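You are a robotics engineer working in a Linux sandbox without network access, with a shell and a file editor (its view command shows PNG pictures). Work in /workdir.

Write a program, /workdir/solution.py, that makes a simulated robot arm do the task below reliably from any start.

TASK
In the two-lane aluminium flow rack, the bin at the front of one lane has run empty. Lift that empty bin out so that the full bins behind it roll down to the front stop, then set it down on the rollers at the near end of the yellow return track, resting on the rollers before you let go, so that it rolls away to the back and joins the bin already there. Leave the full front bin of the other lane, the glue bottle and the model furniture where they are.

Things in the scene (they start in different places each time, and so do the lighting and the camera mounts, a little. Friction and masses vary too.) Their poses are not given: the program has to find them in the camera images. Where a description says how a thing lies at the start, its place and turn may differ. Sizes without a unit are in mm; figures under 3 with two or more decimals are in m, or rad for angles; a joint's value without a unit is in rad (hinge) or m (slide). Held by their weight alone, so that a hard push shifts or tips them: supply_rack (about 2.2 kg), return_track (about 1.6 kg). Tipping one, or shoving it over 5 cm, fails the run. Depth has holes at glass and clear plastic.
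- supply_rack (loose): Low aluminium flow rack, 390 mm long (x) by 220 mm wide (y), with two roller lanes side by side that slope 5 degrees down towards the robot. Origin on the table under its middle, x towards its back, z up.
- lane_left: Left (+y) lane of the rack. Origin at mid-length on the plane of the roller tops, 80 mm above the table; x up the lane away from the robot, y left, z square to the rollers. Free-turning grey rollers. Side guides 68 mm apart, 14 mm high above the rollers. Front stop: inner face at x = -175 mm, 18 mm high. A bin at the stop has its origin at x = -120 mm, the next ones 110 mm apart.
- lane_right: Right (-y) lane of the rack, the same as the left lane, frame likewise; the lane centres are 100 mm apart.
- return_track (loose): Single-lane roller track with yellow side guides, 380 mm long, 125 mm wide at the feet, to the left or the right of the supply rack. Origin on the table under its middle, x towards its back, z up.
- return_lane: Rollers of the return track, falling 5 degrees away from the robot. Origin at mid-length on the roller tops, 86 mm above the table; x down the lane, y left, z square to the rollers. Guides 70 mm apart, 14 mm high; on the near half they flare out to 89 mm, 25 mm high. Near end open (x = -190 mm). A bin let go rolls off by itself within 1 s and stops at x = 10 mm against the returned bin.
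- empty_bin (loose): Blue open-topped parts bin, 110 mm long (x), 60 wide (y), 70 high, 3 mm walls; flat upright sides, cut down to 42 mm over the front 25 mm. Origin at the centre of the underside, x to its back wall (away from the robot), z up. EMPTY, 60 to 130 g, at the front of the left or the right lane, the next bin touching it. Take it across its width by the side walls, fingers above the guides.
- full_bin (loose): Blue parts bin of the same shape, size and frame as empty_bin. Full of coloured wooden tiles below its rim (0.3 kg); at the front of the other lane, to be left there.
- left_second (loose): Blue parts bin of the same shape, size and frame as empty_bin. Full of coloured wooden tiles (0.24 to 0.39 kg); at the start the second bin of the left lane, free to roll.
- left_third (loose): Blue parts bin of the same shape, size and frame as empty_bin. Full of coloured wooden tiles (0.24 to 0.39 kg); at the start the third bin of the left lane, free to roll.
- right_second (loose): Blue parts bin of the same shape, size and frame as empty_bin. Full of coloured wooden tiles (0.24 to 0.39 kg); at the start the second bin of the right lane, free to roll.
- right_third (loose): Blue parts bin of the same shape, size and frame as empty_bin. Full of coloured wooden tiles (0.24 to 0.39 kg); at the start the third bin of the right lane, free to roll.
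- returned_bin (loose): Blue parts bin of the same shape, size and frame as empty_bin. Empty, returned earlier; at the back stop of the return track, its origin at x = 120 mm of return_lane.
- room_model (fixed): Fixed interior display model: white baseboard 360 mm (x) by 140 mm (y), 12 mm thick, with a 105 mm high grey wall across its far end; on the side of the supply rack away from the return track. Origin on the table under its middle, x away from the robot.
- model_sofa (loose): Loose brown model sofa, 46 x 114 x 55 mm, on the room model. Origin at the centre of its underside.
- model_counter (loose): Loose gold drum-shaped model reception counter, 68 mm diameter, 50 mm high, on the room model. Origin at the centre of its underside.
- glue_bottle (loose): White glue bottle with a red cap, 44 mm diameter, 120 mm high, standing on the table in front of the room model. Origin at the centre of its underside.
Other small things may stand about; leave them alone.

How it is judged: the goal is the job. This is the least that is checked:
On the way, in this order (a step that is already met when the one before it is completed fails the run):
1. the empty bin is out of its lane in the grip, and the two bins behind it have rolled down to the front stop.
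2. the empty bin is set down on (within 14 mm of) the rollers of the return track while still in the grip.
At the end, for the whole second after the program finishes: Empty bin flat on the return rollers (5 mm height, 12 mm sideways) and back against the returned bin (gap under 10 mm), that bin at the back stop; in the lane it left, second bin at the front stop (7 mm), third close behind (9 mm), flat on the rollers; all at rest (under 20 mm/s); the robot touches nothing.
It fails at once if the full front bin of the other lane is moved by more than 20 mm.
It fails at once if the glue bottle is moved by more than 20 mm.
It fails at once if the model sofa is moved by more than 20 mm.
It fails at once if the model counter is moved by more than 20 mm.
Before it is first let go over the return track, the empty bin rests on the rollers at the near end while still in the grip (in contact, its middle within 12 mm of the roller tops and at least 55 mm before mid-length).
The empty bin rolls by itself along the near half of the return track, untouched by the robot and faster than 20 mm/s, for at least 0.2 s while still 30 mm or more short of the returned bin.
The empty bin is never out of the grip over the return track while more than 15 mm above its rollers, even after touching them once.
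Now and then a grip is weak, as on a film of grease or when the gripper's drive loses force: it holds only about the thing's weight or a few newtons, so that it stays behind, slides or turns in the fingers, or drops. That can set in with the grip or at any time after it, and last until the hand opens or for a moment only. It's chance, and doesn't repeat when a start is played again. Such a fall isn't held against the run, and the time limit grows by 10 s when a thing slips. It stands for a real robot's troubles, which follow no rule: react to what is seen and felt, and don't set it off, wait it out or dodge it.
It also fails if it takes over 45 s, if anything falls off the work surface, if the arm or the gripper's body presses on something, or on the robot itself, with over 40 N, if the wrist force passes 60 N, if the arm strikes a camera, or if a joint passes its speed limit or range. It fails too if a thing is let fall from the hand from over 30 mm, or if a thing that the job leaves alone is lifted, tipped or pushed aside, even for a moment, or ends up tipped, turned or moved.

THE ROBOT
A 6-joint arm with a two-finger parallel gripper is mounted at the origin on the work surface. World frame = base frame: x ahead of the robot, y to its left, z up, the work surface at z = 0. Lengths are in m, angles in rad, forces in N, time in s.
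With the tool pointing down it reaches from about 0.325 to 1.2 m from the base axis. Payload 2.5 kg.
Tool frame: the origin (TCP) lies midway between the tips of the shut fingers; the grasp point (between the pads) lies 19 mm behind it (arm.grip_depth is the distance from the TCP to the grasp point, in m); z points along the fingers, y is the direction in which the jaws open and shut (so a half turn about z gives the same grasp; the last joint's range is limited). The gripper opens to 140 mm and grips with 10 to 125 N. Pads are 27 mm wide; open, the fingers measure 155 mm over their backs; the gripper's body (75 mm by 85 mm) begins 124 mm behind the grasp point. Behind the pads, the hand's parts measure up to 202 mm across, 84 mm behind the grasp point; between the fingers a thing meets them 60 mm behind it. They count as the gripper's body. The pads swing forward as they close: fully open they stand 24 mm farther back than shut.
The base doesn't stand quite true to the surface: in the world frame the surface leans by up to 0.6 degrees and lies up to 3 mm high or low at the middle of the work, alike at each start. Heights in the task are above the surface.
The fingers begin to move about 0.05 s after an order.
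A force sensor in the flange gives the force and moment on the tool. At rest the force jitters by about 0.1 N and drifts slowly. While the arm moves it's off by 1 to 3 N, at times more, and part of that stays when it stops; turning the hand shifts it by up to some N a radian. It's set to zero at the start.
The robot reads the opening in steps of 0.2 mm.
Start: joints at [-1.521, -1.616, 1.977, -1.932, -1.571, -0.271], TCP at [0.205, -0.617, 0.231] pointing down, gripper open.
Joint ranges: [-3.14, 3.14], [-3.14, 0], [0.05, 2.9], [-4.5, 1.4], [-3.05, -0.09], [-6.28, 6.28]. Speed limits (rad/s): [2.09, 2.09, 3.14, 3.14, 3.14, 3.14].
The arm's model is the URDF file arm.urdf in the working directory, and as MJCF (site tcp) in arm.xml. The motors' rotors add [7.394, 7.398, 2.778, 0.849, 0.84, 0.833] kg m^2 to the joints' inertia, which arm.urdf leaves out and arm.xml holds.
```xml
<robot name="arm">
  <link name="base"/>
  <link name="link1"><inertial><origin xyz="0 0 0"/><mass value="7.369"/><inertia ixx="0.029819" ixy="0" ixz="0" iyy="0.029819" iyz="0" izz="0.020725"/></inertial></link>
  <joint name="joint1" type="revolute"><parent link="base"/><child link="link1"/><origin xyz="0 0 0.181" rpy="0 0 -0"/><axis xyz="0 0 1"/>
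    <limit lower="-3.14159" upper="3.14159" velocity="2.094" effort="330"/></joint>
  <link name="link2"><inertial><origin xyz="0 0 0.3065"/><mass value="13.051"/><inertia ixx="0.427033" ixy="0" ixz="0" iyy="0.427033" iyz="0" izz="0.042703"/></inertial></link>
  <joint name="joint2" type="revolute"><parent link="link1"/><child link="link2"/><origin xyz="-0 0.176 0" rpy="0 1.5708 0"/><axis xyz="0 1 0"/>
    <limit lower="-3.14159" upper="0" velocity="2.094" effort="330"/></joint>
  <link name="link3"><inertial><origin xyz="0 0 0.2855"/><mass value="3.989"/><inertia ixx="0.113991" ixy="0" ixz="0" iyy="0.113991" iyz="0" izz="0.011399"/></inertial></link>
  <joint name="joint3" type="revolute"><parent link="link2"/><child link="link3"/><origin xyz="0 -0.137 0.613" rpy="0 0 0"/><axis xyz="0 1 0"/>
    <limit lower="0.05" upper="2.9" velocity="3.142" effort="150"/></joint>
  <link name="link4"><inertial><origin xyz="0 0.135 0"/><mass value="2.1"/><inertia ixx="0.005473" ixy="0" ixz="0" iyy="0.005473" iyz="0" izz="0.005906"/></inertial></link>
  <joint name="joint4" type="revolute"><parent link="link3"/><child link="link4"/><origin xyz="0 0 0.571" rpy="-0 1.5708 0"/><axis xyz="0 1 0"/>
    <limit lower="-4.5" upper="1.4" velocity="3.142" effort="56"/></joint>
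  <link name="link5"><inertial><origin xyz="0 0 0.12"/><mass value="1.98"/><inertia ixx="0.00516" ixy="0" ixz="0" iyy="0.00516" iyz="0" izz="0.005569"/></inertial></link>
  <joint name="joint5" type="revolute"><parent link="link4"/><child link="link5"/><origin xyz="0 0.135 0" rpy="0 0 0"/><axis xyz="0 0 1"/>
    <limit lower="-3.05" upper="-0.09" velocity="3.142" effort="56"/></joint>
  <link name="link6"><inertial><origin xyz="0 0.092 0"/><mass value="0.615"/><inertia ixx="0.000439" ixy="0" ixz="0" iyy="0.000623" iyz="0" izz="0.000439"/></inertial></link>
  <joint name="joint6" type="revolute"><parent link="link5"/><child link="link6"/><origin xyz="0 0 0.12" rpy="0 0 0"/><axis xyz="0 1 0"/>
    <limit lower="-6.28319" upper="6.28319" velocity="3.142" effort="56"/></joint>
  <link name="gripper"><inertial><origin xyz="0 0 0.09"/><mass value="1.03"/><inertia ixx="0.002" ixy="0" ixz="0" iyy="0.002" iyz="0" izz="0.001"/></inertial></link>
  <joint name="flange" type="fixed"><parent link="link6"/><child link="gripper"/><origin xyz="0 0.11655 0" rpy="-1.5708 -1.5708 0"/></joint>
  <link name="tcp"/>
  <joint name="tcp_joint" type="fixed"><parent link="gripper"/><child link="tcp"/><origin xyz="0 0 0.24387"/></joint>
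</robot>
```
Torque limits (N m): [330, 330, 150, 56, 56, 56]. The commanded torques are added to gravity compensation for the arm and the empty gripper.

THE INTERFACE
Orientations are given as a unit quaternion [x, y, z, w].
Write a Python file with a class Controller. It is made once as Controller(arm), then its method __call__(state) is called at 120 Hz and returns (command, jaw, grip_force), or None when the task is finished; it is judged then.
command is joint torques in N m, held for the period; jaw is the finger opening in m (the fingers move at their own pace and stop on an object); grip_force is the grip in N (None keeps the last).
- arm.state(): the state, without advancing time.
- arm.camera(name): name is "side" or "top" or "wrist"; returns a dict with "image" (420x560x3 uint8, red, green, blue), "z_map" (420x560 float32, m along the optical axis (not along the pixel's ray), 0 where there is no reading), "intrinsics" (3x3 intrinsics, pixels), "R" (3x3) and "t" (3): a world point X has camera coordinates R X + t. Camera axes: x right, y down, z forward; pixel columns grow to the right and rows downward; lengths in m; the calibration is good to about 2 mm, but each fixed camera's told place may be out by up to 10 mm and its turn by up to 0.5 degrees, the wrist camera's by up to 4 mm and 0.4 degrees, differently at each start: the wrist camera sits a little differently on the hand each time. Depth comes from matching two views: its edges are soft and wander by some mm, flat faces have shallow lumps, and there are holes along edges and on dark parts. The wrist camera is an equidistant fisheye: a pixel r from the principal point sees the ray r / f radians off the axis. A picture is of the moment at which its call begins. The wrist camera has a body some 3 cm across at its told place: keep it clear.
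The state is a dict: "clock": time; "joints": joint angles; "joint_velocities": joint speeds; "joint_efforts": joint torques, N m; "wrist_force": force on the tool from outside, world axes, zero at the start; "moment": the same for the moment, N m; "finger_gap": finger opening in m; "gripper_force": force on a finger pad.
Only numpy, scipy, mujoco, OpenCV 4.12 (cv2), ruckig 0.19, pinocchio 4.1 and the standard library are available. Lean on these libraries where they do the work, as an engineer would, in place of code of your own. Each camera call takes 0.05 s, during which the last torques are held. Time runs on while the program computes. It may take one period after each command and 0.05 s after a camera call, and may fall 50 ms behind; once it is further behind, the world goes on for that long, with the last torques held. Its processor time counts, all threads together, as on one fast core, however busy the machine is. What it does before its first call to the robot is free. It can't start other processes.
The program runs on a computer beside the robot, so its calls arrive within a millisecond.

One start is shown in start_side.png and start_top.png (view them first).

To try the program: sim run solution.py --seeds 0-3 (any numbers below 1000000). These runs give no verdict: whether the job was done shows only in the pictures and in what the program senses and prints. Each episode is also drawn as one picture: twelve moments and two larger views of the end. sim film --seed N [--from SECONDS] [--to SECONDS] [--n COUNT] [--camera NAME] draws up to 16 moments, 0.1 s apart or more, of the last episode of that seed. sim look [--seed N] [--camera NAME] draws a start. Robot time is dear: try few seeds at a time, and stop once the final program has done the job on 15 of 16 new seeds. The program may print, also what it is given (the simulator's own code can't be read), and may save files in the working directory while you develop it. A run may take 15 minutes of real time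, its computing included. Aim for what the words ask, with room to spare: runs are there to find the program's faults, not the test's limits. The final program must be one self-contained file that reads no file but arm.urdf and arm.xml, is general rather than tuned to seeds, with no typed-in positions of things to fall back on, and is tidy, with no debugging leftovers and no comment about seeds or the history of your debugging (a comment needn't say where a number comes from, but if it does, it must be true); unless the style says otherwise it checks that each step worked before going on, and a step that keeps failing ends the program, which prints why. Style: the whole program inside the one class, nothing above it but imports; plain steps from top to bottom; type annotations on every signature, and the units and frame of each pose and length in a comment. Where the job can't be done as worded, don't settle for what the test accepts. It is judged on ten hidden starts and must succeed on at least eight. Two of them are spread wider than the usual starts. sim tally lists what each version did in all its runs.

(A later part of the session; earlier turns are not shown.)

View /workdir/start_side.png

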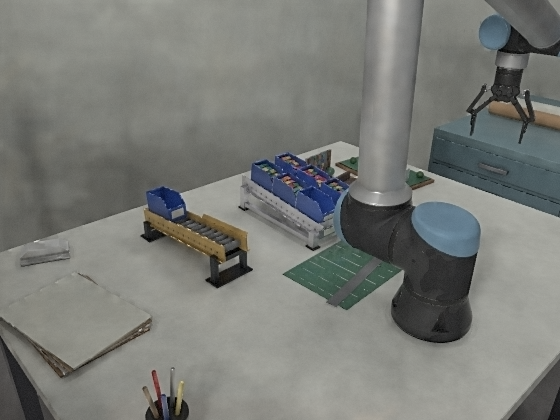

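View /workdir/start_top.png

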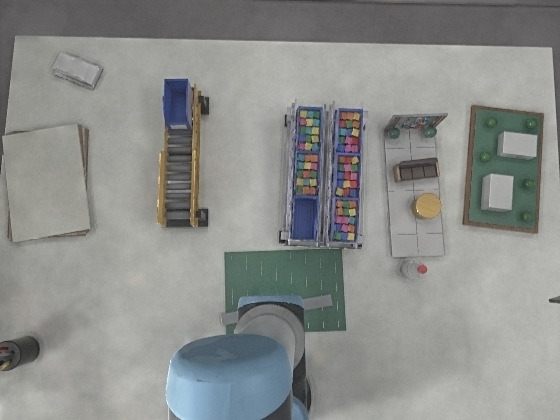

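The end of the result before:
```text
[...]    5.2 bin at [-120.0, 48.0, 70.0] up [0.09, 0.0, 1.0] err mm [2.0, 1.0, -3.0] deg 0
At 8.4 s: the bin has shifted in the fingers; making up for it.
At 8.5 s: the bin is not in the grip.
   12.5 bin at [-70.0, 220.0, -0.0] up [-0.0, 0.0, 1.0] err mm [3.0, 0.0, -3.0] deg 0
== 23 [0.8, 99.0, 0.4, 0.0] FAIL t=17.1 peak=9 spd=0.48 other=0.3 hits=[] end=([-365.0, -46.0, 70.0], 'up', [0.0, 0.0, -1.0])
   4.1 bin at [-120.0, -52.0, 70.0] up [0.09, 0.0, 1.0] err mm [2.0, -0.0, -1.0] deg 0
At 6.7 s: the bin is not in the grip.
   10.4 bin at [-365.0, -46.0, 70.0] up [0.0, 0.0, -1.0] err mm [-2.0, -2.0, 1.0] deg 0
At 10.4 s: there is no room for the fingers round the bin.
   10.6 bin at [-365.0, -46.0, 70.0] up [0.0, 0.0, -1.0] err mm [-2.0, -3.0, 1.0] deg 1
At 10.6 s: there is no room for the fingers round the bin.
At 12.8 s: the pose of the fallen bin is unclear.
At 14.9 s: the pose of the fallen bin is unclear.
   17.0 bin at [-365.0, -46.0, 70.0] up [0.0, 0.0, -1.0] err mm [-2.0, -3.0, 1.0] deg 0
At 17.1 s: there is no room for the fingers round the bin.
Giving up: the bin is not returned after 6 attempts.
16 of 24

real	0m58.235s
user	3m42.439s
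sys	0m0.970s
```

```bash
cd /workdir; python - <<'E'
import pickle,numpy as np
for t in ('7786','32604','2775','15683'):
    L=pickle.load(open(f'd/r_{t}.pkl','rb'))['log']; b=L[0,10:13].copy(); dev=[]
    for r in L: dev.append(np.linalg.norm(r[10:13]-b)); b+=(r[10:13]-b)*.02
    dev=np.array(dev); free=(L[:,0]<5.8)|(L[:,0]>7.2); print(t,dev[free].max().round(1),L[free][dev[free].argmax(),0])
s=open('solution.py').read()
def rep(a,b,n=1):
    global s
    assert s.count(a)==n,(s.count(a),a); s=s.replace(a,b)
rep('''        if seen is None:
            yield from self.hover(rise=0.15)
            self.bin[:3, 3] = np.median(self.blue_patch((yield from self.look())), axis=0)
            self.bin[:3, :3] = np.eye(3)
            yield from self.hover()
            view = yield from self.look()
            seen = yield from self.fit_tumbled_bin(view)
        self.bin = seen
        return view
''','''        if seen is None:
            yield from self.search()
            yield from self.hover()
            view = yield from self.look()
            seen = self.refit_bin(view, self.bin)
        if seen is None:
            raise RuntimeWarning("the fallen bin does not look as expected from above")
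        self.bin = seen
        return view
''')
rep('''    def blue_patch(self''','''    def search(self) -> Generator:
        """Finds a fallen bin from high up, then its pose from a closer, slanting view."""
        self.jaw = 0.14
        yield from self.hover(rise=0.14)
        view = yield from self.look()
        self.note_queue(view)
        self.bin = self.pose(*np.median(self.blue_patch(view), axis=0)) @ self.pose(z=-0.035)
        for aside in (0.06, -0.06, 0.0):  # m
            yield from self.hover(rise=0.03, aside=aside)
            seen = yield from self.fit_tumbled_bin((yield from self.look()))
            if seen is not None:
                self.bin = seen
                return
        raise RuntimeWarning("the pose of the fallen bin is unclear")

    def blue_patch(self''')
rep('''        """Returns the pose of the empty bin, whichever way up it lies."""''','''        """Returns the pose of the empty bin, whichever way up it lies, or None if none fits."""''')
rep('''            if score > best_score:
                best, best_score = guess, score
            yield
        seen = None if best is None else self.refit_bin(view, best)
        if seen is None:
            raise RuntimeWarning("the pose of the fallen bin is unclear")
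        return seen
''','''            if score > best_score and self.lowest(guess) > self.table_z - 0.01:
                best, best_score = guess, score
            yield
        return None if best is None else self.refit_bin(view, best)
''')
a=s.index('    def hover('); b=s.index('    def choose_grasp')
s=s[:a]+'''    def hover(self, rise: float = 0.0, aside: float = 0.0) -> Generator:
        """Brings the wrist camera over the bin's last known place.

        The hand stands `rise` (m) higher and `aside` (m) further left than usual. If the bin is too
        near the base to be looked down on, the hand stays back and leans to face it.
        """
        x, y, z = (self.bin @ self.pose(z=0.035))[:3, 3]  # m, world: the middle of the bin
        radius, bearing = np.hypot(x, y + aside), np.arctan2(y + aside, x)  # m and rad, world
        short = max(self.MIN_RADIUS - radius, 0.0)  # m
        height = max(z + 0.075, self.table_z + self.CLEAR_HEIGHT) + rise  # m, world
        hand = self.pose(yaw=bearing) @ self.pose(x=radius + short, z=height, pitch=min(4 * short, 0.6))
        hand[:3, :3] = hand[:3, :3] @ self.pose(yaw=-bearing)[:3, :3] @ self.lane[:3, :3]
        yield from self.travel(hand, speed=0.45)

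'''+s[b:]
rep('''    GRIP_FORCE = 50.0''','''    MIN_RADIUS = 0.34  # m from the base axis at which the upright hand moves about
    GRIP_FORCE = 50.0''')
rep('ATTEMPTS = 6','ATTEMPTS = 8')
rep('''            for sign, lean, place, room in product((1, -1), (1, 0), places, (0.013, 0.008)):''','''            for sign, lean, place, room in product((1, -1), (None, 0.0, 0.38, -0.38, 0.7, -0.7), places, (0.013, 0.008)):''')
rep('''                pitch = np.arctan2(self.bin[:3, 2] @ grasp[:3, 0], self.bin[:3, 2] @ grasp[:3, 2])  # rad
                grasp = grasp @ self.pose(pitch=lean * np.clip(pitch, -self.MAX_TILT, self.MAX_TILT))
''','''                if lean is None:  # rad; first choice is to line the hand up with the bin
                    lean = np.clip(np.arctan2(*(self.bin[:3, 2] @ grasp[:3, [0, 2]])), -self.MAX_TILT, self.MAX_TILT)
                grasp = grasp @ self.pose(pitch=lean)
''')
rep("self.count_in_hand(points, grasp, width, opening) < 12 and self.reachable(grasp):","self.reachable(grasp, width, opening) and self.count_in_hand(points, grasp, width, opening) < 12:")
a=s.index('    def reachable('); b=s.index('    def in_range')
s=s[:a]+s[b:]
rep('''    def count_in_hand(''','''    def reachable(self, hand: np.ndarray, width: float, opening: float) -> bool:
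        """Whether a grasp (hand pose; width and opening in m) keeps clear of the base and shoulder."""
        x, y = (hand @ self.pose(z=0.36))[:2, 3]  # m, world: the wrist's centre
        if np.hypot(x, y) < 0.28:
            return False
        turret = self.pose(yaw=np.arctan2(y, x) - np.arcsin(0.174 / np.hypot(x, y)))  # pose of link 1
        angle, along = np.mgrid[0:2 * np.pi:0.1, 0:0.29:0.01].reshape(2, -1)  # rad, m
        u, v = 0.11 * np.cos(angle), 0.11 * np.sin(angle)  # m, round the housings with room to spare
        housings = np.r_[np.c_[u, v, along], np.c_[u, along, v + 0.181]]  # m, link 1 axes
        return self.count_in_hand(housings @ turret[:3, :3].T, hand, width, opening) == 0

    def count_in_hand(''')
rep('''        yield from self.travel(self.raised(self.hand(), max(rise, 0.01)))
        yield from self.watch()
''','''        yield from self.travel(self.raised(self.hand(), max(rise, 0.01)))
        yield from self.watch()
        x, y = self.hand()[:2, 3]  # m, world
        if np.hypot(x, y) < self.MIN_RADIUS - 0.03:
            stretch = self.MIN_RADIUS / np.hypot(x, y) - 1
            yield from self.carry(self.pose(x * stretch, y * stretch) @ self.bin)
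''')
rep('''"""Lifts the bin square to the lane until it is above the full bins."""''','''"""Lifts the bin square to the lane until it is above the full bins and clear of the base."""''')
rep('''        seen = (np.abs(behind) < 0.005) & view["blue_image"][rows, columns]''','''        seen = (behind < 0.005) & view["blue_image"][rows, columns]''')
rep("seen > 0.45","seen > 0.6")
rep('"""Shares of a bin\'s faces at `pose` that the wrist camera sees, and that it sees through."""','"""Shares of a bin\'s faces at `pose` where the wrist camera sees blue, and sees past them."""')
# force guard
rep('''        self.state = state
        try:''','''        self.state = state
        self.force_level += 0.02 * (state["wrist_force"] - self.force_level)
        try:''')
rep('''        self.hold = self.PERIOD  # s for''','''        self.force_level = np.zeros(3)  # N, world axes: follows the force sensor's slow drift
        self.hold = self.PERIOD  # s for''')
rep('''        free = self.state["wrist_force"]  # N, world axes
        planned''','''        self.force_level = np.array(self.state["wrist_force"])
        planned''')
rep('''        free = self.state["wrist_force"]  # N, world axes
        self.start_move''','''        self.force_level = np.array(self.state["wrist_force"])
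        self.start_move''')
rep('np.linalg.norm(self.state["wrist_force"] - free) > 15.0','self.contact_force() > 12.0')
rep('np.linalg.norm(self.state["wrist_force"] - free) > limit','self.contact_force() > limit')
rep('''    def start_move(''','''    def contact_force(self) -> float:
        """The sudden part of the wrist force (N)."""
        return np.linalg.norm(self.state["wrist_force"] - self.force_level)

    def start_move(''')
open('solution.py','w').write(s)
E
export OMP_NUM_THREADS=1 OPENBLAS_NUM_THREADS=1; python t.py | head -3; python mock.py drop 5,6,8,11,12,16,21,23;  python mock.py place 0-7
```

```text
7786 5.0 10.6333
32604 7.1 10.9083
2775 5.9 11.1083
15683 5.8 10.6083
[0.95 0.93 0.02] [0.97 0.89 0.02] [0.97 0.9  0.02] [0.97 0.92 0.02] guides 0.9114285714285715
[0.97 0.96 0.02] [0.97 0.92 0.02] [0.96 0.92 0.02] [0.97 0.91 0.02] guides 0.9185714285714286
[0.95 0.96 0.02] [0.96 0.92 0.02] [0.96 0.9  0.02] guides 0.8885714285714286
== 5 [0.8, 99.0, 0.4, 0.0] FAIL t=55.0 peak=7 spd=0.70 other=0.3 hits=[] end=([-394.0, -112.0, 70.0], 'up', [0.0, 0.0, -1.0])
   5.4 bin at [-120.0, -51.0, 70.0] up [0.09, 0.0, 1.0] err mm [0.0, -1.0, -0.0] deg 1
At 7.9 s: the bin is not in the grip.
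   12.3 bin at [-345.0, -109.0, 70.0] up [0.0, -0.0, -1.0] err mm [1.0, -1.0, 0.0] deg 0
At 17.2 s: the bin is no longer seen between the fingers.
At 17.4 s: the bin is no longer seen between the fingers.
   23.3 bin at [-362.0, -110.0, 70.0] up [0.0, 0.0, -1.0] err mm [1.0, -1.0, 0.0] deg 0
At 27.7 s: the bin is no longer seen between the fingers.
   30.5 bin at [-362.0, -111.0, 70.0] up [0.0, 0.0, -1.0] err mm [1.0, -1.0, 0.0] deg 0
At 35.4 s: the bin is no longer seen between the fingers.
At 35.6 s: the bin is no longer seen between the fingers.
   41.4 bin at [-378.0, -112.0, 70.0] up [0.0, -0.0, -1.0] err mm [1.0, -1.0, 0.0] deg 0
At 46.4 s: the bin is no longer seen between the fingers.
At 46.5 s: the bin is no longer seen between the fingers.
   52.4 bin at [-394.0, -112.0, 70.0] up [0.0, 0.0, -1.0] err mm [1.0, -1.0, 0.0] deg 0
== 6 [1.03, 99.0, 0.4, 1.0] FAIL t=55.0 peak=11 spd=0.65 other=0.3 hits=[] end=([-383.0, 268.0, -0.0], 'up', [-0.0, 0.0, 1.0])
   4.1 bin at [-120.0, -48.0, 70.0] up [0.09, -0.0, 1.0] err mm [-1.0, 0.0, -2.0] deg 0
At 6.6 s: the bin is not in the grip.
   10.8 bin at [-376.0, -61.0, 70.0] up [0.0, -0.0, -1.0] err mm [2.0, -0.0, 1.0] deg 1
At 14.7 s: the bin has shifted in the fingers; making up for it.
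At 14.8 s: the bin is no longer seen between the fingers.
At 15.1 s: the bin is no longer seen between the fingers.
   19.5 bin at [-273.0, -28.0, 70.0] up [0.0, -0.0, -1.0] err mm [1.0, -1.0, 2.0] deg 0
At 23.0 s: the bin is no longer seen between the fingers.
At 23.2 s: the bin is no longer seen between the fingers.
   27.6 bin at [-288.0, -29.0, 70.0] up [0.0, 0.0, -1.0] err mm [1.0, -1.0, 2.0] deg 0
At 31.3 s: the bin has shifted in the fingers; making up for it.
At 31.5 s: the bin has shifted in the fingers; making up for it.
At 31.8 s: the bin must be stood on the table and gripped anew.
At 32.3 s: the bin has shifted in the fingers; making up for it.
At 32.8 s: the bin has shifted in the fingers; making up for it.
At 33.1 s: the bin has shifted in the fingers; making up for it.
At 33.4 s: the bin has shifted in the fingers; making up for it.
At 34.2 s: the bin has shifted in the fingers; making up for it.
At 34.7 s: the bin has shifted in the fingers; making up for it.
   43.6 bin at [-336.0, 313.0, 55.0] up [-1.0, -0.0, 0.0] err mm [2.0, -2.0, -1.0] deg 1
At 47.9 s: the bin must be stood on the table and gripped anew.
== 8 [1.0, 99.0, 0.4, 1.0] OK t=33.2 peak=10 spd=0.63 other=0.3 hits=[] end=
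   5.3 bin at [-120.0, 48.0, 70.0] up [0.09, 0.0, 1.0] err mm [-0.0, -1.0, -1.0] deg 0
At 7.8 s: the bin is not in the grip.
At 12.1 s: the fallen bin does not look as expected from above.
   12.3 bin at [-328.0, 49.0, 70.0] up [0.0, -0.0, -1.0] err mm [1.0, -3.0, 1.0] deg 0
At 17.4 s: the bin must be stood on the table and gripped anew.
At 17.6 s: the bin has shifted in the fingers; making up for it.
At 18.1 s: the bin has shifted in the fingers; making up for it.
At 18.1 s: the arm cannot make the next move.
   23.4 bin at [-384.0, 3.0, -0.0] up [-0.0, 0.0, 1.0] err mm [-1.0, -1.0, -1.0] deg 1
== 11 [1.07, 99.0, 0.4, 1.0] FAIL t=55.0 peak=22 spd=0.75 other=0.3 hits=[] end=([-375.0, 49.0, 70.0], 'up', [-0.0, -0.0, -1.0])
   4.3 bin at [-120.0, 49.0, 70.0] up [0.09, 0.0, 1.0] err mm [-0.0, 0.0, 1.0] deg 0
At 6.8 s: the bin is not in the grip.
   11.0 bin at [-366.0, 49.0, 70.0] up [0.0, 0.0, -1.0] err mm [1.0, 0.0, -1.0] deg 180
At 15.8 s: the bin is no longer seen between the fingers.
   18.0 bin at [-367.0, 49.0, 70.0] up [0.0, 0.0, -1.0] err mm [1.0, -0.0, -1.0] deg 180
At 22.9 s: the bin is no longer seen between the fingers.
   25.1 bin at [-368.0, 49.0, 70.0] up [0.0, -0.0, -1.0] err mm [1.0, 0.0, -1.0] deg 180
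At 29.2 s: the bin is no longer seen between the fingers.
   31.4 bin at [-370.0, 49.0, 70.0] up [0.0, -0.0, -1.0] err mm [1.0, 0.0, -1.0] deg 180
At 35.4 s: the bin is no longer seen between the fingers.
   37.6 bin at [-371.0, 49.0, 70.0] up [0.0, 0.0, -1.0] err mm [1.0, -0.0, -1.0] deg 180
At 41.6 s: the bin is no longer seen between the fingers.
   43.8 bin at [-372.0, 49.0, 70.0] up [0.0, -0.0, -1.0] err mm [1.0, 0.0, -1.0] deg 180
At 48.7 s: the bin is no longer seen between the fingers.
   50.9 bin at [-373.0, 49.0, 70.0] up [0.0, -0.0, -1.0] err mm [1.0, -0.0, -1.0] deg 180
== 12 [1.6, 99.0, 0.4, 0.0] OK t=34.3 peak=19 spd=0.66 other=0.3 hits=[] end=
   5.5 bin at [-120.0, 52.0, 70.0] up [0.09, -0.0, 1.0] err mm [-3.0, -1.0, -1.0] deg 0
At 8.4 s: the bin has shifted in the fingers; making up for it.
At 8.5 s: the bin is not in the grip.
   13.1 bin at [-86.0, 297.0, 30.0] up [-0.0, 1.0, 0.0] err mm [-1.0, -2.0, -0.0] deg 0
At 17.6 s: the bin must be stood on the table and gripped anew.
   26.0 bin at [-350.0, 413.0, -0.0] up [-0.0, 0.0, 1.0] err mm [-3.0, -2.0, -2.0] deg 0
== 16 [1.81, 99.0, 0.4, 0.0] OK t=17.9 peak=15 spd=0.67 other=0.4 hits=[] end=
   5.6 bin at [-120.0, -51.0, 70.0] up [0.09, 0.0, 1.0] err mm [-2.0, -0.0, 2.0] deg 1
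At 8.9 s: the bin has shifted in the fingers; making up for it.
At 8.9 s: the bin is not in the grip.
   10.7 bin at [-129.0, 72.0, 139.0] up [0.09, 0.0, 1.0] err mm [-3.0, 2.0, 2.0] deg 0
== 21 [2.42, 99.0, 0.4, 1.0] FAIL t=42.6 peak=148 spd=0.75 other=0.3 hits=['padr:static'] end=([-176.0, -443.0, 30.0], 'up', [0.0, -1.0, 0.0])
   4.2 bin at [-120.0, -48.0, 70.0] up [0.09, -0.0, 1.0] err mm [3.0, 1.0, 1.0] deg 0
At 8.0 s: the bin is not in the grip.
   12.6 bin at [-61.0, -363.0, 33.0] up [-0.05, -1.0, -0.0] err mm [6.0, -1.0, -4.0] deg 0
At 16.7 s: the hand touched something on the way.
At 16.9 s: the bin has shifted in the fingers; making up for it.
At 16.9 s: the bin or the hand touched something on the way.
   21.9 bin at [-68.0, -348.0, 34.0] up [-0.0, -1.0, -0.06] err mm [5.0, -1.0, -2.0] deg 0
At 26.8 s: the grip is too weak to lift the bin.
   29.0 bin at [-61.0, -350.0, 33.0] up [-0.05, -1.0, -0.0] err mm [4.0, -1.0, -3.0] deg 1
At 33.5 s: the bin must be stood on the table and gripped anew.
At 34.0 s: the bin has shifted in the fingers; making up for it.
At 34.2 s: the bin has shifted in the fingers; making up for it.
At 34.5 s: the bin is no longer seen between the fingers.
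   39.5 bin at [-176.0, -443.0, 30.0] up [0.0, -1.0, 0.0] err mm [4.0, -1.0, -4.0] deg 1
At 39.5 s: there is no room for the fingers round the bin.
   39.9 bin at [-176.0, -443.0, 30.0] up [0.0, -1.0, 0.0] err mm [2.0, -1.0, -3.0] deg 2
At 39.9 s: there is no room for the fingers round the bin.
   40.1 bin at [-176.0, -443.0, 30.0] up [0.0, -1.0, 0.0] err mm [5.0, -1.0, -3.0] deg 0
At 40.1 s: there is no room for the fingers round the bin.
   40.3 bin at [-176.0, -443.0, 30.0] up [0.0, -1.0, 0.0] err mm [4.0, -1.0, -3.0] deg 0
At 42.4 s: the fingers touched something on the way down.
Giving up: the hand touched something on the way.
== 23 [0.8, 99.0, 0.4, 0.0] OK t=52.4 peak=17 spd=0.70 other=0.3 hits=[] end=
   4.1 bin at [-120.0, -52.0, 70.0] up [0.09, 0.0, 1.0] err mm [2.0, -0.0, -1.0] deg 0
At 6.6 s: the bin is not in the grip.
   10.9 bin at [-362.0, -56.0, 70.0] up [0.0, -0.0, -1.0] err mm [-2.0, -1.0, 2.0] deg 0
At 16.0 s: the bin must be stood on the table and gripped anew.
At 16.2 s: the bin has shifted in the fingers; making up for it.
At 17.2 s: the bin has shifted in the fingers; making up for it.
At 17.5 s: the bin has shifted in the fingers; making up for it.
At 17.7 s: the bin has shifted in the fingers; making up for it.
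   26.5 bin at [-404.0, 263.0, 30.0] up [-0.0, 1.0, 0.0] err mm [2.0, -1.0, 2.0] deg 3
At 31.2 s: the bin must be stood on the table and gripped anew.
At 31.3 s: the bin has shifted in the fingers; making up for it.
At 32.2 s: the bin has shifted in the fingers; making up for it.
At 32.9 s: the bin has shifted in the fingers; making up for it.
At 33.4 s: the bin has shifted in the fingers; making up for it.
At 33.5 s: the bin has shifted in the fingers; making up for it.
At 33.7 s: the bin has shifted in the fingers; making up for it.
At 33.8 s: the bin has shifted in the fingers; making up for it.
At 34.2 s: the bin has shifted in the fingers; making up for it.
At 34.3 s: the bin has shifted in the fingers; making up for it.
At 35.6 s: the bin has shifted in the fingers; making up for it.
At 35.9 s: the bin has shifted in the fingers; making up for it.
At 36.1 s: the bin has shifted in the fingers; making up for it.
At 36.2 s: the bin has shifted in the fingers; making up for it.
At 36.4 s: the bin has shifted in the fingers; making up for it.
At 36.6 s: the bin has shifted in the fingers; making up for it.
At 37.2 s: the bin has shifted in the fingers; making up for it.
At 37.5 s: the bin has shifted in the fingers; making up for it.
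At 37.7 s: the bin has shifted in the fingers; making up for it.
   43.0 bin at [-433.0, 261.0, -0.0] up [-0.0, 0.0, 1.0] err mm [3.0, 1.0, -0.0] deg 2
4 of 8
== 0 up OK t=23.1 peak=12 spd=0.62 other=0.3 hits=[] end=
   5.5 bin at [-120.0, -48.0, 70.0] up [0.09, -0.0, 1.0] err mm [-1.0, -0.0, 2.0] deg 0
At 9.1 s: the bin is not in the grip.
   13.7 bin at [-51.0, 236.0, -0.0] up [-0.0, 0.0, 1.0] err mm [0.0, -1.0, 2.0] deg 1
== 1 side FAIL t=13.0 peak=10 spd=0.47 other=0.3 hits=[] end=([-160.0, -166.0, 49.0], 'up', [-0.38, 0.92, 0.0])
   4.0 bin at [-120.0, -51.0, 70.0] up [0.09, 0.0, 1.0] err mm [-1.0, 0.0, -0.0] deg 0
At 7.6 s: the bin is not in the grip.
   12.0 bin at [-160.0, -166.0, 49.0] up [-0.38, 0.92, 0.0] err mm [0.0, -0.0, 2.0] deg 0
At 12.0 s: there is no room for the fingers round the bin.
   12.2 bin at [-160.0, -166.0, 49.0] up [-0.38, 0.92, 0.0] err mm [0.0, -0.0, 2.0] deg 0
At 12.2 s: there is no room for the fingers round the bin.
   12.4 bin at [-160.0, -166.0, 49.0] up [-0.38, 0.92, 0.0] err mm [0.0, -0.0, 2.0] deg 0
At 12.4 s: there is no room for the fingers round the bin.
   12.6 bin at [-160.0, -166.0, 49.0] up [-0.38, 0.92, 0.0] err mm [0.0, -0.0, 2.0] deg 0
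At 12.6 s: there is no room for the fingers round the bin.
   12.7 bin at [-160.0, -166.0, 49.0] up [-0.38, 0.92, 0.0] err mm [0.0, -0.0, 2.0] deg 0
At 12.7 s: there is no room for the fingers round the bin.
   12.8 bin at [-160.0, -166.0, 49.0] up [-0.38, 0.92, 0.0] err mm [0.0, -0.0, 2.0] deg 0
At 12.8 s: there is no room for the fingers round the bin.
   13.0 bin at [-160.0, -166.0, 49.0] up [-0.38, 0.92, 0.0] err mm [0.0, -0.0, 2.0] deg 0
At 13.0 s: there is no room for the fingers round the bin.
Giving up: the bin is not returned after 8 attempts.
== 2 down FAIL t=16.8 peak=128 spd=0.58 other=0.3 hits=['linkl:static'] end=([-125.0, 192.0, 70.0], 'up', [0.0, 0.0, -1.0])
   5.1 bin at [-120.0, 49.0, 70.0] up [0.09, 0.0, 1.0] err mm [1.0, 1.0, 0.0] deg 0
At 8.7 s: the bin is not in the grip.
   13.3 bin at [-125.0, 191.0, 70.0] up [0.0, 0.0, -1.0] err mm [1.0, -0.0, -0.0] deg 1
At 16.6 s: the fingers touched something on the way down.
Giving up: the hand touched something on the way.
== 3 end OK t=35.7 peak=16 spd=0.74 other=0.3 hits=[] end=
   5.1 bin at [-120.0, 51.0, 70.0] up [0.09, -0.0, 1.0] err mm [-2.0, -1.0, 1.0] deg 0
At 8.7 s: the bin is not in the grip.
   13.2 bin at [-201.0, 144.0, 55.0] up [-1.0, -0.0, 0.0] err mm [-0.0, 1.0, -4.0] deg 0
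At 16.8 s: the bin must be stood on the table and gripped anew.
   25.9 bin at [-407.0, 340.0, -0.0] up [-0.0, 0.0, 1.0] err mm [2.0, -1.0, 1.0] deg 1
== 4 up OK t=23.6 peak=14 spd=0.63 other=0.3 hits=[] end=
   5.8 bin at [-120.0, -50.0, 70.0] up [0.09, 0.0, 1.0] err mm [1.0, 0.0, -1.0] deg 0
At 9.4 s: the bin is not in the grip.
   14.0 bin at [-156.0, 250.0, -0.0] up [-0.0, 0.0, 1.0] err mm [-1.0, 0.0, -1.0] deg 0
== 5 side FAIL t=16.4 peak=7 spd=0.63 other=0.3 hits=[] end=([-214.0, 193.0, 30.0], 'up', [-0.0, 1.0, 0.0])
   5.4 bin at [-120.0, -51.0, 70.0] up [0.09, 0.0, 1.0] err mm [0.0, -1.0, -0.0] deg 1
At 9.0 s: the bin is not in the grip.
   14.7 bin at [-214.0, 193.0, 30.0] up [-0.0, 1.0, 0.0] err mm [0.0, -0.0, -3.0] deg 0
At 14.7 s: there is no room for the fingers round the bin.
   15.0 bin at [-214.0, 193.0, 30.0] up [-0.0, 1.0, 0.0] err mm [3.0, -0.0, -2.0] deg 1
At 15.0 s: there is no room for the fingers round the bin.
   15.3 bin at [-214.0, 193.0, 30.0] up [-0.0, 1.0, 0.0] err mm [-1.0, -0.0, -3.0] deg 1
At 15.3 s: there is no room for the fingers round the bin.
   15.6 bin at [-214.0, 193.0, 30.0] up [-0.0, 1.0, 0.0] err mm [2.0, -0.0, -3.0] deg 1
At 15.6 s: there is no room for the fingers round the bin.
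   15.9 bin at [-214.0, 193.0, 30.0] up [-0.0, 1.0, 0.0] err mm [1.0, -0.0, -3.0] deg 1
At 15.9 s: there is no room for the fingers round the bin.
   16.1 bin at [-214.0, 193.0, 30.0] up [-0.0, 1.0, 0.0] err mm [-2.0, -0.0, -2.0] deg 0
At 16.1 s: there is no room for the fingers round the bin.
   16.4 bin at [-214.0, 193.0, 30.0] up [-0.0, 1.0, 0.0] err mm [-2.0, -0.0, -3.0] deg 1
At 16.4 s: there is no room for the fingers round the bin.
Giving up: the bin is not returned after 8 attempts.
== 6 down FAIL t=28.5 peak=11 spd=0.53 other=0.3 hits=[] end=([-77.0, -219.0, 70.0], 'up', [0.0, -0.0, -1.0])
   4.1 bin at [-120.0, -48.0, 70.0] up [0.09, -0.0, 1.0] err mm [-1.0, 0.0, -2.0] deg 0
At 7.7 s: the bin is not in the grip.
At 12.3 s: the fallen bin does not look as expected from above.
At 15.0 s: the fallen bin does not look as expected from above.
At 17.7 s: the fallen bin does not look as expected from above.
At 20.4 s: the fallen bin does not look as expected from above.
At 23.1 s: the fallen bin does not look as expected from above.
At 25.8 s: the fallen bin does not look as expected from above.
At 28.4 s: the fallen bin does not look as expected from above.
Giving up: the bin is not returned after 8 attempts.
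== 7 end OK t=44.5 peak=25 spd=0.69 other=0.3 hits=[] end=
   5.3 bin at [-120.0, -49.0, 70.0] up [0.09, -0.0, 1.0] err mm [-2.0, -1.0, -1.0] deg 1
At 8.9 s: the bin is not in the grip.
At 13.6 s: the fallen bin does not look as expected from above.
At 16.3 s: the fallen bin does not look as expected from above.
At 19.0 s: the fallen bin does not look as expected from above.
At 21.6 s: the fallen bin does not look as expected from above.
   21.8 bin at [-113.0, 194.0, 58.0] up [-0.99, -0.1, -0.0] err mm [2.0, -0.0, -0.0] deg 2
At 25.6 s: the hand touched something on the way.
At 25.9 s: the bin has shifted in the fingers; making up for it.
   34.5 bin at [-356.0, 303.0, -0.0] up [-0.0, 0.0, 1.0] err mm [2.0, -1.0, -1.0] deg 0
4 of 8
```

```bash
cd /workdir; python - <<'E'
s=open('solution.py').read()
def rep(a,b,n=1):
    global s
    assert s.count(a)==n,(s.count(a),a); s=s.replace(a,b)
def cut(a,b,new):
    global s
    i=s.index(a); j=s.index(b,i); s=s[:i]+new+s[j:]
rep('''                view = yield from self.find_bin()
                yield from self.pick(view)''','''                surroundings = yield from self.find_bin()
                yield from self.pick(surroundings)''')
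cut('    def find_bin(','    def wait_for_queue','''    def find_bin(self) -> Generator:
        """Measures the bin's pose where it was last seen, else searches round there.

        Returns the points (m, world) seen round it.
        """
        yield from self.hover()
        views = [(yield from self.look())]
        seen = self.refit_bin(views[0], self.bin)
        if seen is not None and seen[2, 2] > 0.8:
            self.bin = seen
        else:
            views = yield from self.search()
        return np.vstack([view["points"][~view["own_hand"]] for view in views])

    def pick(self, surroundings: np.ndarray) -> Generator:
        """Grips the bin, clear of the `surroundings` (m, world), and tries the grip with a short lift."""
        grasp, self.grip_width, self.jaw = self.choose_grasp(surroundings)
        above = grasp @ self.pose(z=max(self.hand()[2, 3] - grasp[2, 3] - 0.005, 0.06) / grasp[2, 2])
        yield from self.travel(above)
        yield from self.wait_for_jaw()
        if not (yield from self.move(grasp, speed=0.08 if self.fallen else 0.15, limit=8.0)):
            yield from self.move(above, limit=np.inf)
            raise RuntimeWarning("the fingers touched something on the way down")
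        opening, self.jaw = self.jaw, 0.0  # m
        yield from self.wait_for_jaw()
        self.held = np.linalg.inv(grasp) @ self.bin
        try:
            yield from self.watch()
            gripped = self.held  # pose, hand frame
            yield from self.travel(self.raised(grasp, 0.012))
            yield from self.watch()
            if self.differ(gripped, self.held) or self.state["gripper_force"] < self.GRIP_FORCE / 2:
                raise RuntimeWarning("the grip is too weak to lift the bin")
        except RuntimeWarning:
            yield from self.move(grasp, speed=0.04, limit=4.0)
            yield from self.let_go(opening)
            raise

    def lift(self) -> Generator:
        """Lifts the bin square to the lane until it is above the full bins and clear of the base."""
        rise = self.table_z + self.CLEAR_HEIGHT - self.lowest(self.bin)  # m
        yield from self.travel(self.raised(self.hand(), max(rise, 0.01)), speed=0.15 if self.fallen else 0.35)
        yield from self.watch()
        x, y = self.hand()[:2, 3]  # m, world
        if np.hypot(x, y) < self.MIN_RADIUS - 0.03:
            stretch = self.MIN_RADIUS / np.hypot(x, y) - 1
            yield from self.carry(self.pose(x * stretch, y * stretch) @ self.bin)

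''')
rep('''                yield from self.wait_for_queue()
                self.check_upright()
''','''                self.check_upright()
                yield from self.wait_for_queue()
''')
cut('    def check_upright(','    def carry_to_track','')
rep('''    def wait_for_queue(''','''    def check_upright(self) -> None:
        """Checks that the bin is held by its side walls, square enough to be set on the track."""
        if self.held[1, 1] < 0.9 or self.held[2, 2] < np.cos(self.MAX_TILT):
            raise RuntimeWarning("the bin must be stood on the table and gripped anew")

    def wait_for_queue(''')
rep('''        self.queue_advanced = False
''','''        self.fallen = False  # whether the bin has had to be searched for
        self.queue_advanced = False
''')
cut('    def free_hand(','    def stand_on_table','''    def free_hand(self) -> Generator:
        """Ends a failed attempt with the bin at rest and the empty hand above the bins."""
        yield from self.stop()
        tries = 0
        while self.held is not None and self.state["finger_gap"] > self.grip_width - 0.005:
            try:
                yield from self.stand_on_table()
                break
            except RuntimeWarning as setback:
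                print(f"At {self.state['clock']:.1f} s: {setback}.")
            yield from self.stop()
            yield from self.pause(0.2)
            tries += 1
            if tries == 3:
                raise RuntimeError("the bin cannot be put down safely")
        if self.held is not None:
            yield from self.let_go()
        hand = self.hand()
        hand[2, 3] = max(hand[2, 3], self.table_z + self.CLEAR_HEIGHT)
        yield from self.travel(hand)

''')
rep('''        turn = np.clip(-np.arctan2(self.held[0, 2], self.held[2, 2]), -1.05, 1.05)  # rad, hand pitch
''','''        forward, across, up = self.held[:3, 2]  # the bin's z axis, hand frame
        turn = np.clip(-np.arctan2(forward, up), -1.05, 1.05) if abs(across) < 0.7 else 0.0  # rad, hand pitch
''')
cut('    def search(','    def blue_patch','''    def search(self) -> Generator:
        """Finds a fallen bin from high up, then its pose from a slanting view; returns the pictures."""
        self.fallen, self.jaw = True, 0.14
        yield from self.hover(rise=0.14)
        views = [(yield from self.look())]
        self.note_queue(views[0])
        self.bin = self.pose(*np.median(self.blue_patch(views[0]), axis=0)) @ self.pose(z=-0.035)
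        for aside in (0.06, -0.06, 0.0):  # m
            yield from self.hover(rise=0.03, aside=aside)
            views.append((yield from self.look()))
            seen = yield from self.fit_tumbled_bin(views[-1])
            if seen is not None:
                self.bin = seen
                yield from self.hover()
                views.append((yield from self.look()))
                if self.bin_match(views[-1], seen)[1] < 0.1:
                    return views
        raise RuntimeWarning("the pose of the fallen bin is unclear")

''')
cut('    def choose_grasp(','            if abs(self.bin[2, axis])','''    def choose_grasp(self, points: np.ndarray) -> tuple[np.ndarray, float, float]:
        """The first grasp clear of `points` (m, world): hand pose, width gripped (m), opening (m).

        The bin is taken by its side walls; other grasps serve only to stand a fallen one up.
        """
        points = points[self.inside(points, self.bin, (-0.2,) * 3, (0.2,) * 3)
                        & ~self.inside(points, self.bin, self.BIN_LOW - 0.006, self.BIN_HIGH + 0.006)]
        points = points[points[:, 2] > self.table_z + 0.008][::2]
        surface = self.bin_shape[0] @ self.bin[:3, :3].T + self.bin[:3, 3]  # m, world
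        # Bin axis between the pads, the bin's width there (m), how far the TCP goes below the bin's
        # top (m), and the places to grip (m, bin frame).
        by_sides = (1, 0.060, 0.042, [(x, 0, 0.03) for x in (0.004, -0.015, 0.025)])
        by_ends = (0, 0.110, 0.056, [(0, 0, 0.026)])
        by_rim = (2, 0.070, 0.042, [(0.01, 0, 0.035)])
        kinds = (by_sides, by_ends, by_rim) if self.bin[2, 2] > -0.5 else (by_ends, by_sides, by_rim)
        for axis, width, depth, places in kinds:
''')
rep('''                if self.reachable(grasp, width, opening) and self.count_in_hand(points, grasp, width, opening) < 12:
''','''                tips = (grasp @ self.pose(z=self.tip_setback(width)))[2, 3]  # m, world z
                if (tips > self.table_z + 0.008 + 0.014 * abs(np.sin(lean)) and self.reachable(grasp, width, opening)
                        and self.count_in_hand(points, grasp, width, opening) < 12):
''')
rep('''        tips = 0.024 * (width / 0.14) ** 2.4  # m by which the fingertips stand behind the TCP
''','''        tips = self.tip_setback(width)  # m, z in the hand frame
''')
rep('''    def watch(self''','''    @staticmethod
    def tip_setback(opening: float) -> float:
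        """How far (m) the fingertips stand behind the TCP at an `opening` (m)."""
        return 0.024 * (opening / 0.14) ** 2.4

    def watch(self''')
rep('''        """Measures how the bin lies in the hand and returns the picture; fails if it is gone."""''','''        """Measures how the bin lies in the hand and returns the picture; fails if it is gone.

        A bin whose open top faces away shows too little shape to measure, and is only felt.
        """''')
rep('''        self.check_grip()
        seen = self.refit_bin(view, self.bin)
''','''        self.check_grip()
        seen = self.refit_bin(view, self.bin) if self.held[2, 2] > 0.7 else self.bin
''')
rep('''        free = yield from self.move(self.pose(z=-beyond) @ goal @ np.linalg.inv(self.held), speed=0.015, limit=3.0)
        yield from self.watch()
''','''        free = yield from self.move(self.pose(z=-beyond) @ goal @ np.linalg.inv(self.held), speed=0.015, limit=3.0)
        if not free:
            yield from self.move(self.pose(z=-0.0006) @ self.hand(), speed=0.01, limit=6.0)
        yield from self.watch()
''')
rep("abs(error[2, 3]) < 0.005 and","abs(error[2, 3]) < 0.004 and")
open('solution.py','w').write(s)
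E
export OMP_NUM_THREADS=1 OPENBLAS_NUM_THREADS=1; python mock.py drop 5,6,8,11,12,16,21,23;  python mock.py place 0-7
```

```text
== 5 [0.8, 99.0, 0.4, 0.0] FAIL t=55.0 peak=9 spd=0.73 other=0.3 hits=[] end=([-54.0, 316.0, 85.0], 'up', [-0.09, -0.0, 1.0])
   5.4 bin at [-120.0, -51.0, 70.0] up [0.09, 0.0, 1.0] err mm [0.0, -1.0, -0.0] deg 1
At 7.9 s: the bin is not in the grip.
   12.2 bin at [-345.0, -109.0, 70.0] up [0.0, -0.0, -1.0] err mm [0.0, 0.0, -0.0] deg 1
At 17.9 s: the bin must be stood on the table and gripped anew.
   29.8 bin at [-260.0, -370.0, 55.0] up [-1.0, 0.0, 0.0] err mm [0.0, 1.0, -0.0] deg 1
At 35.3 s: the bin must be stood on the table and gripped anew.
   42.7 bin at [-291.0, -374.0, -0.0] up [-0.0, 0.0, 1.0] err mm [-2.0, 0.0, 2.0] deg 3
== 6 [1.03, 99.0, 0.4, 1.0] OK t=52.9 peak=11 spd=0.75 other=0.3 hits=[] end=
   4.1 bin at [-120.0, -48.0, 70.0] up [0.09, -0.0, 1.0] err mm [-1.0, 0.0, -2.0] deg 0
At 6.6 s: the bin is not in the grip.
   10.8 bin at [-376.0, -61.0, 70.0] up [0.0, 0.0, -1.0] err mm [2.0, -0.0, 2.0] deg 0
At 16.5 s: the bin must be stood on the table and gripped anew.
   27.7 bin at [-345.0, 290.0, 55.0] up [-1.0, 0.0, 0.0] err mm [2.0, -0.0, -0.0] deg 0
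At 33.0 s: the bin must be stood on the table and gripped anew.
   40.6 bin at [-374.0, 290.0, -0.0] up [-0.0, 0.0, 1.0] err mm [-2.0, -0.0, 3.0] deg 6
== 8 [1.0, 99.0, 0.4, 1.0] OK t=54.1 peak=13 spd=0.63 other=0.3 hits=[] end=
   5.3 bin at [-120.0, 48.0, 70.0] up [0.09, 0.0, 1.0] err mm [-0.0, -1.0, -1.0] deg 0
At 7.8 s: the bin is not in the grip.
   12.1 bin at [-328.0, 49.0, 70.0] up [0.0, 0.0, -1.0] err mm [0.0, -1.0, 1.0] deg 0
At 17.5 s: the bin must be stood on the table and gripped anew.
   29.6 bin at [-281.0, 406.0, 55.0] up [-1.0, -0.0, 0.0] err mm [1.0, 0.0, 1.0] deg 0
At 35.0 s: the bin must be stood on the table and gripped anew.
   42.7 bin at [-310.0, 411.0, -0.0] up [-0.0, 0.0, 1.0] err mm [-1.0, 1.0, 3.0] deg 5
== 11 [1.07, 99.0, 0.4, 1.0] OK t=54.9 peak=22 spd=0.67 other=0.3 hits=[] end=
   4.3 bin at [-120.0, 49.0, 70.0] up [0.09, 0.0, 1.0] err mm [-0.0, 0.0, 1.0] deg 0
At 6.8 s: the bin is not in the grip.
   10.9 bin at [-366.0, 49.0, 70.0] up [0.0, 0.0, -1.0] err mm [4.0, -0.0, -0.0] deg 0
At 17.1 s: the bin must be stood on the table and gripped anew.
   30.4 bin at [-391.0, 232.0, 30.0] up [-0.0, 1.0, 0.0] err mm [0.0, 1.0, 0.0] deg 0
At 36.5 s: the bin must be stood on the table and gripped anew.
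   44.1 bin at [-420.0, 227.0, -0.0] up [-0.0, 0.0, 1.0] err mm [-1.0, 1.0, 1.0] deg 2
== 12 [1.6, 99.0, 0.4, 0.0] OK t=36.4 peak=13 spd=0.66 other=0.3 hits=[] end=
   5.5 bin at [-120.0, 52.0, 70.0] up [0.09, -0.0, 1.0] err mm [-3.0, -1.0, -1.0] deg 0
At 8.4 s: the bin has shifted in the fingers; making up for it.
At 8.5 s: the bin is not in the grip.
   13.1 bin at [-86.0, 297.0, 30.0] up [-0.0, 1.0, 0.0] err mm [-1.0, -1.0, 2.0] deg 0
At 18.9 s: the bin must be stood on the table and gripped anew.
   26.8 bin at [-350.0, 415.0, -0.0] up [-0.0, 0.0, 1.0] err mm [-3.0, -2.0, -2.0] deg 0
== 16 [1.81, 99.0, 0.4, 0.0] OK t=18.0 peak=15 spd=0.67 other=0.3 hits=[] end=
   5.6 bin at [-120.0, -51.0, 70.0] up [0.09, 0.0, 1.0] err mm [-2.0, -0.0, 2.0] deg 1
At 8.9 s: the bin has shifted in the fingers; making up for it.
At 8.9 s: the bin is not in the grip.
   10.6 bin at [-129.0, 72.0, 139.0] up [0.09, 0.0, 1.0] err mm [-2.0, 2.0, 2.0] deg 0
== 21 [2.42, 99.0, 0.4, 1.0] FAIL t=18.4 peak=69 spd=0.57 other=0.3 hits=[] end=([-62.0, -359.0, 88.0], 'up', [-0.06, -0.99, 0.09])
   4.2 bin at [-120.0, -48.0, 70.0] up [0.09, -0.0, 1.0] err mm [3.0, 1.0, 1.0] deg 0
At 8.0 s: the bin is not in the grip.
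   12.6 bin at [-61.0, -363.0, 33.0] up [-0.05, -1.0, -0.0] err mm [6.0, -1.0, -3.0] deg 1
At 17.5 s: the hand touched something on the way.
At 17.6 s: the bin or the hand touched something on the way.
At 17.9 s: the bin or the hand touched something on the way.
At 18.2 s: the bin or the hand touched something on the way.
Giving up: the bin cannot be put down safely.
== 23 [0.8, 99.0, 0.4, 0.0] OK t=52.3 peak=15 spd=0.71 other=0.3 hits=[] end=
   4.1 bin at [-120.0, -52.0, 70.0] up [0.09, 0.0, 1.0] err mm [2.0, -0.0, -1.0] deg 0
At 6.6 s: the bin is not in the grip.
   10.9 bin at [-362.0, -56.0, 70.0] up [0.0, -0.0, -1.0] err mm [-2.0, -1.0, 2.0] deg 0
At 16.2 s: the bin must be stood on the table and gripped anew.
   27.1 bin at [-400.0, 263.0, 55.0] up [-1.0, 0.0, 0.0] err mm [1.0, 3.0, -0.0] deg 0
At 32.4 s: the bin must be stood on the table and gripped anew.
   39.9 bin at [-407.0, 247.0, -0.0] up [-0.0, 0.0, 1.0] err mm [-2.0, 3.0, 1.0] deg 3
6 of 8
== 0 up OK t=24.4 peak=16 spd=0.62 other=0.3 hits=[] end=
   5.5 bin at [-120.0, -48.0, 70.0] up [0.09, -0.0, 1.0] err mm [-1.0, -0.0, 2.0] deg 0
At 9.1 s: the bin is not in the grip.
   13.6 bin at [-51.0, 236.0, -0.0] up [-0.0, 0.0, 1.0] err mm [1.0, -1.0, 2.0] deg 1
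== 1 side OK t=51.7 peak=13 spd=0.68 other=0.3 hits=[] end=
   4.0 bin at [-120.0, -51.0, 70.0] up [0.09, 0.0, 1.0] err mm [-1.0, 0.0, -0.0] deg 0
At 7.6 s: the bin is not in the grip.
   12.0 bin at [-160.0, -166.0, 49.0] up [-0.38, 0.92, 0.0] err mm [0.0, -0.0, 3.0] deg 1
At 16.9 s: the bin must be stood on the table and gripped anew.
   26.6 bin at [-445.0, -381.0, 30.0] up [-0.0, 1.0, 0.0] err mm [4.0, -1.0, -4.0] deg 1
At 31.7 s: the bin must be stood on the table and gripped anew.
   39.7 bin at [-456.0, -405.0, -0.0] up [-0.0, 0.0, 1.0] err mm [1.0, -2.0, -0.0] deg 0
== 2 down FAIL t=55.0 peak=15 spd=0.71 other=0.3 hits=[] end=([16.0, 300.0, 85.0], 'up', [-0.09, -0.0, 1.0])
   5.1 bin at [-120.0, 49.0, 70.0] up [0.09, 0.0, 1.0] err mm [1.0, 1.0, 0.0] deg 0
At 8.7 s: the bin is not in the grip.
   13.2 bin at [-125.0, 191.0, 70.0] up [0.0, 0.0, -1.0] err mm [1.0, -1.0, -0.0] deg 1
At 18.7 s: the bin must be stood on the table and gripped anew.
   30.9 bin at [-302.0, 428.0, 55.0] up [-1.0, -0.0, 0.0] err mm [-0.0, 0.0, -1.0] deg 0
At 36.4 s: the bin must be stood on the table and gripped anew.
   44.3 bin at [-314.0, 416.0, -0.0] up [-0.0, 0.0, 1.0] err mm [-2.0, 1.0, 1.0] deg 2
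== 3 end OK t=38.3 peak=20 spd=0.74 other=0.3 hits=[] end=
   5.1 bin at [-120.0, 51.0, 70.0] up [0.09, -0.0, 1.0] err mm [-2.0, -1.0, 1.0] deg 0
At 8.7 s: the bin is not in the grip.
   13.2 bin at [-201.0, 144.0, 55.0] up [-1.0, -0.0, 0.0] err mm [-1.0, 1.0, -5.0] deg 0
At 17.8 s: the bin must be stood on the table and gripped anew.
   27.1 bin at [-407.0, 340.0, -0.0] up [-0.0, 0.0, 1.0] err mm [2.0, -1.0, 1.0] deg 1
== 4 up OK t=24.9 peak=14 spd=0.63 other=0.3 hits=[] end=
   5.8 bin at [-120.0, -50.0, 70.0] up [0.09, 0.0, 1.0] err mm [1.0, 0.0, -1.0] deg 0
At 9.4 s: the bin is not in the grip.
   13.9 bin at [-156.0, 250.0, -0.0] up [-0.0, 0.0, 1.0] err mm [-1.0, 0.0, -1.0] deg 0
== 5 side FAIL t=55.0 peak=14 spd=0.65 other=0.3 hits=[] end=([-151.0, 313.0, 94.0], 'up', [-0.09, 0.0, 1.0])
   5.4 bin at [-120.0, -51.0, 70.0] up [0.09, 0.0, 1.0] err mm [0.0, -1.0, -0.0] deg 1
At 9.0 s: the bin is not in the grip.
   14.7 bin at [-214.0, 193.0, 30.0] up [-0.0, 1.0, 0.0] err mm [-0.0, -0.0, -2.0] deg 0
At 20.3 s: the bin must be stood on the table and gripped anew.
   30.2 bin at [-367.0, 289.0, 30.0] up [-0.0, 1.0, 0.0] err mm [1.0, 0.0, -3.0] deg 0
At 36.6 s: the bin must be stood on the table and gripped anew.
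   46.7 bin at [-420.0, 314.0, -0.0] up [-0.0, 0.0, 1.0] err mm [0.0, -1.0, -0.0] deg 0
== 6 down FAIL t=55.0 peak=11 spd=0.74 other=0.3 hits=[] end=([-298.0, -415.0, 30.0], 'up', [0.0, -1.0, 0.0])
   4.1 bin at [-120.0, -48.0, 70.0] up [0.09, -0.0, 1.0] err mm [-1.0, 0.0, -2.0] deg 0
At 7.7 s: the bin is not in the grip.
   12.2 bin at [-77.0, -219.0, 70.0] up [0.0, -0.0, -1.0] err mm [-2.0, 1.0, 2.0] deg 1
At 18.2 s: the bin must be stood on the table and gripped anew.
   28.2 bin at [-239.0, -405.0, 30.0] up [0.0, -1.0, 0.0] err mm [-1.0, 2.0, -2.0] deg 0
At 33.5 s: the bin must be stood on the table and gripped anew.
   42.9 bin at [-280.0, -399.0, 30.0] up [0.0, -1.0, 0.0] err mm [-1.0, 2.0, -1.0] deg 0
At 48.3 s: the bin must be stood on the table and gripped anew.
== 7 end OK t=38.7 peak=20 spd=0.69 other=0.3 hits=[] end=
   5.3 bin at [-120.0, -49.0, 70.0] up [0.09, -0.0, 1.0] err mm [-2.0, -1.0, -1.0] deg 1
At 8.9 s: the bin is not in the grip.
   13.5 bin at [-113.0, 194.0, 58.0] up [-0.99, -0.1, -0.0] err mm [1.0, -2.0, 1.0] deg 0
At 18.8 s: the bin must be stood on the table and gripped anew.
   27.3 bin at [-357.0, 302.0, -0.0] up [-0.0, 0.0, 1.0] err mm [2.0, -1.0, -1.0] deg 0
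5 of 8
```

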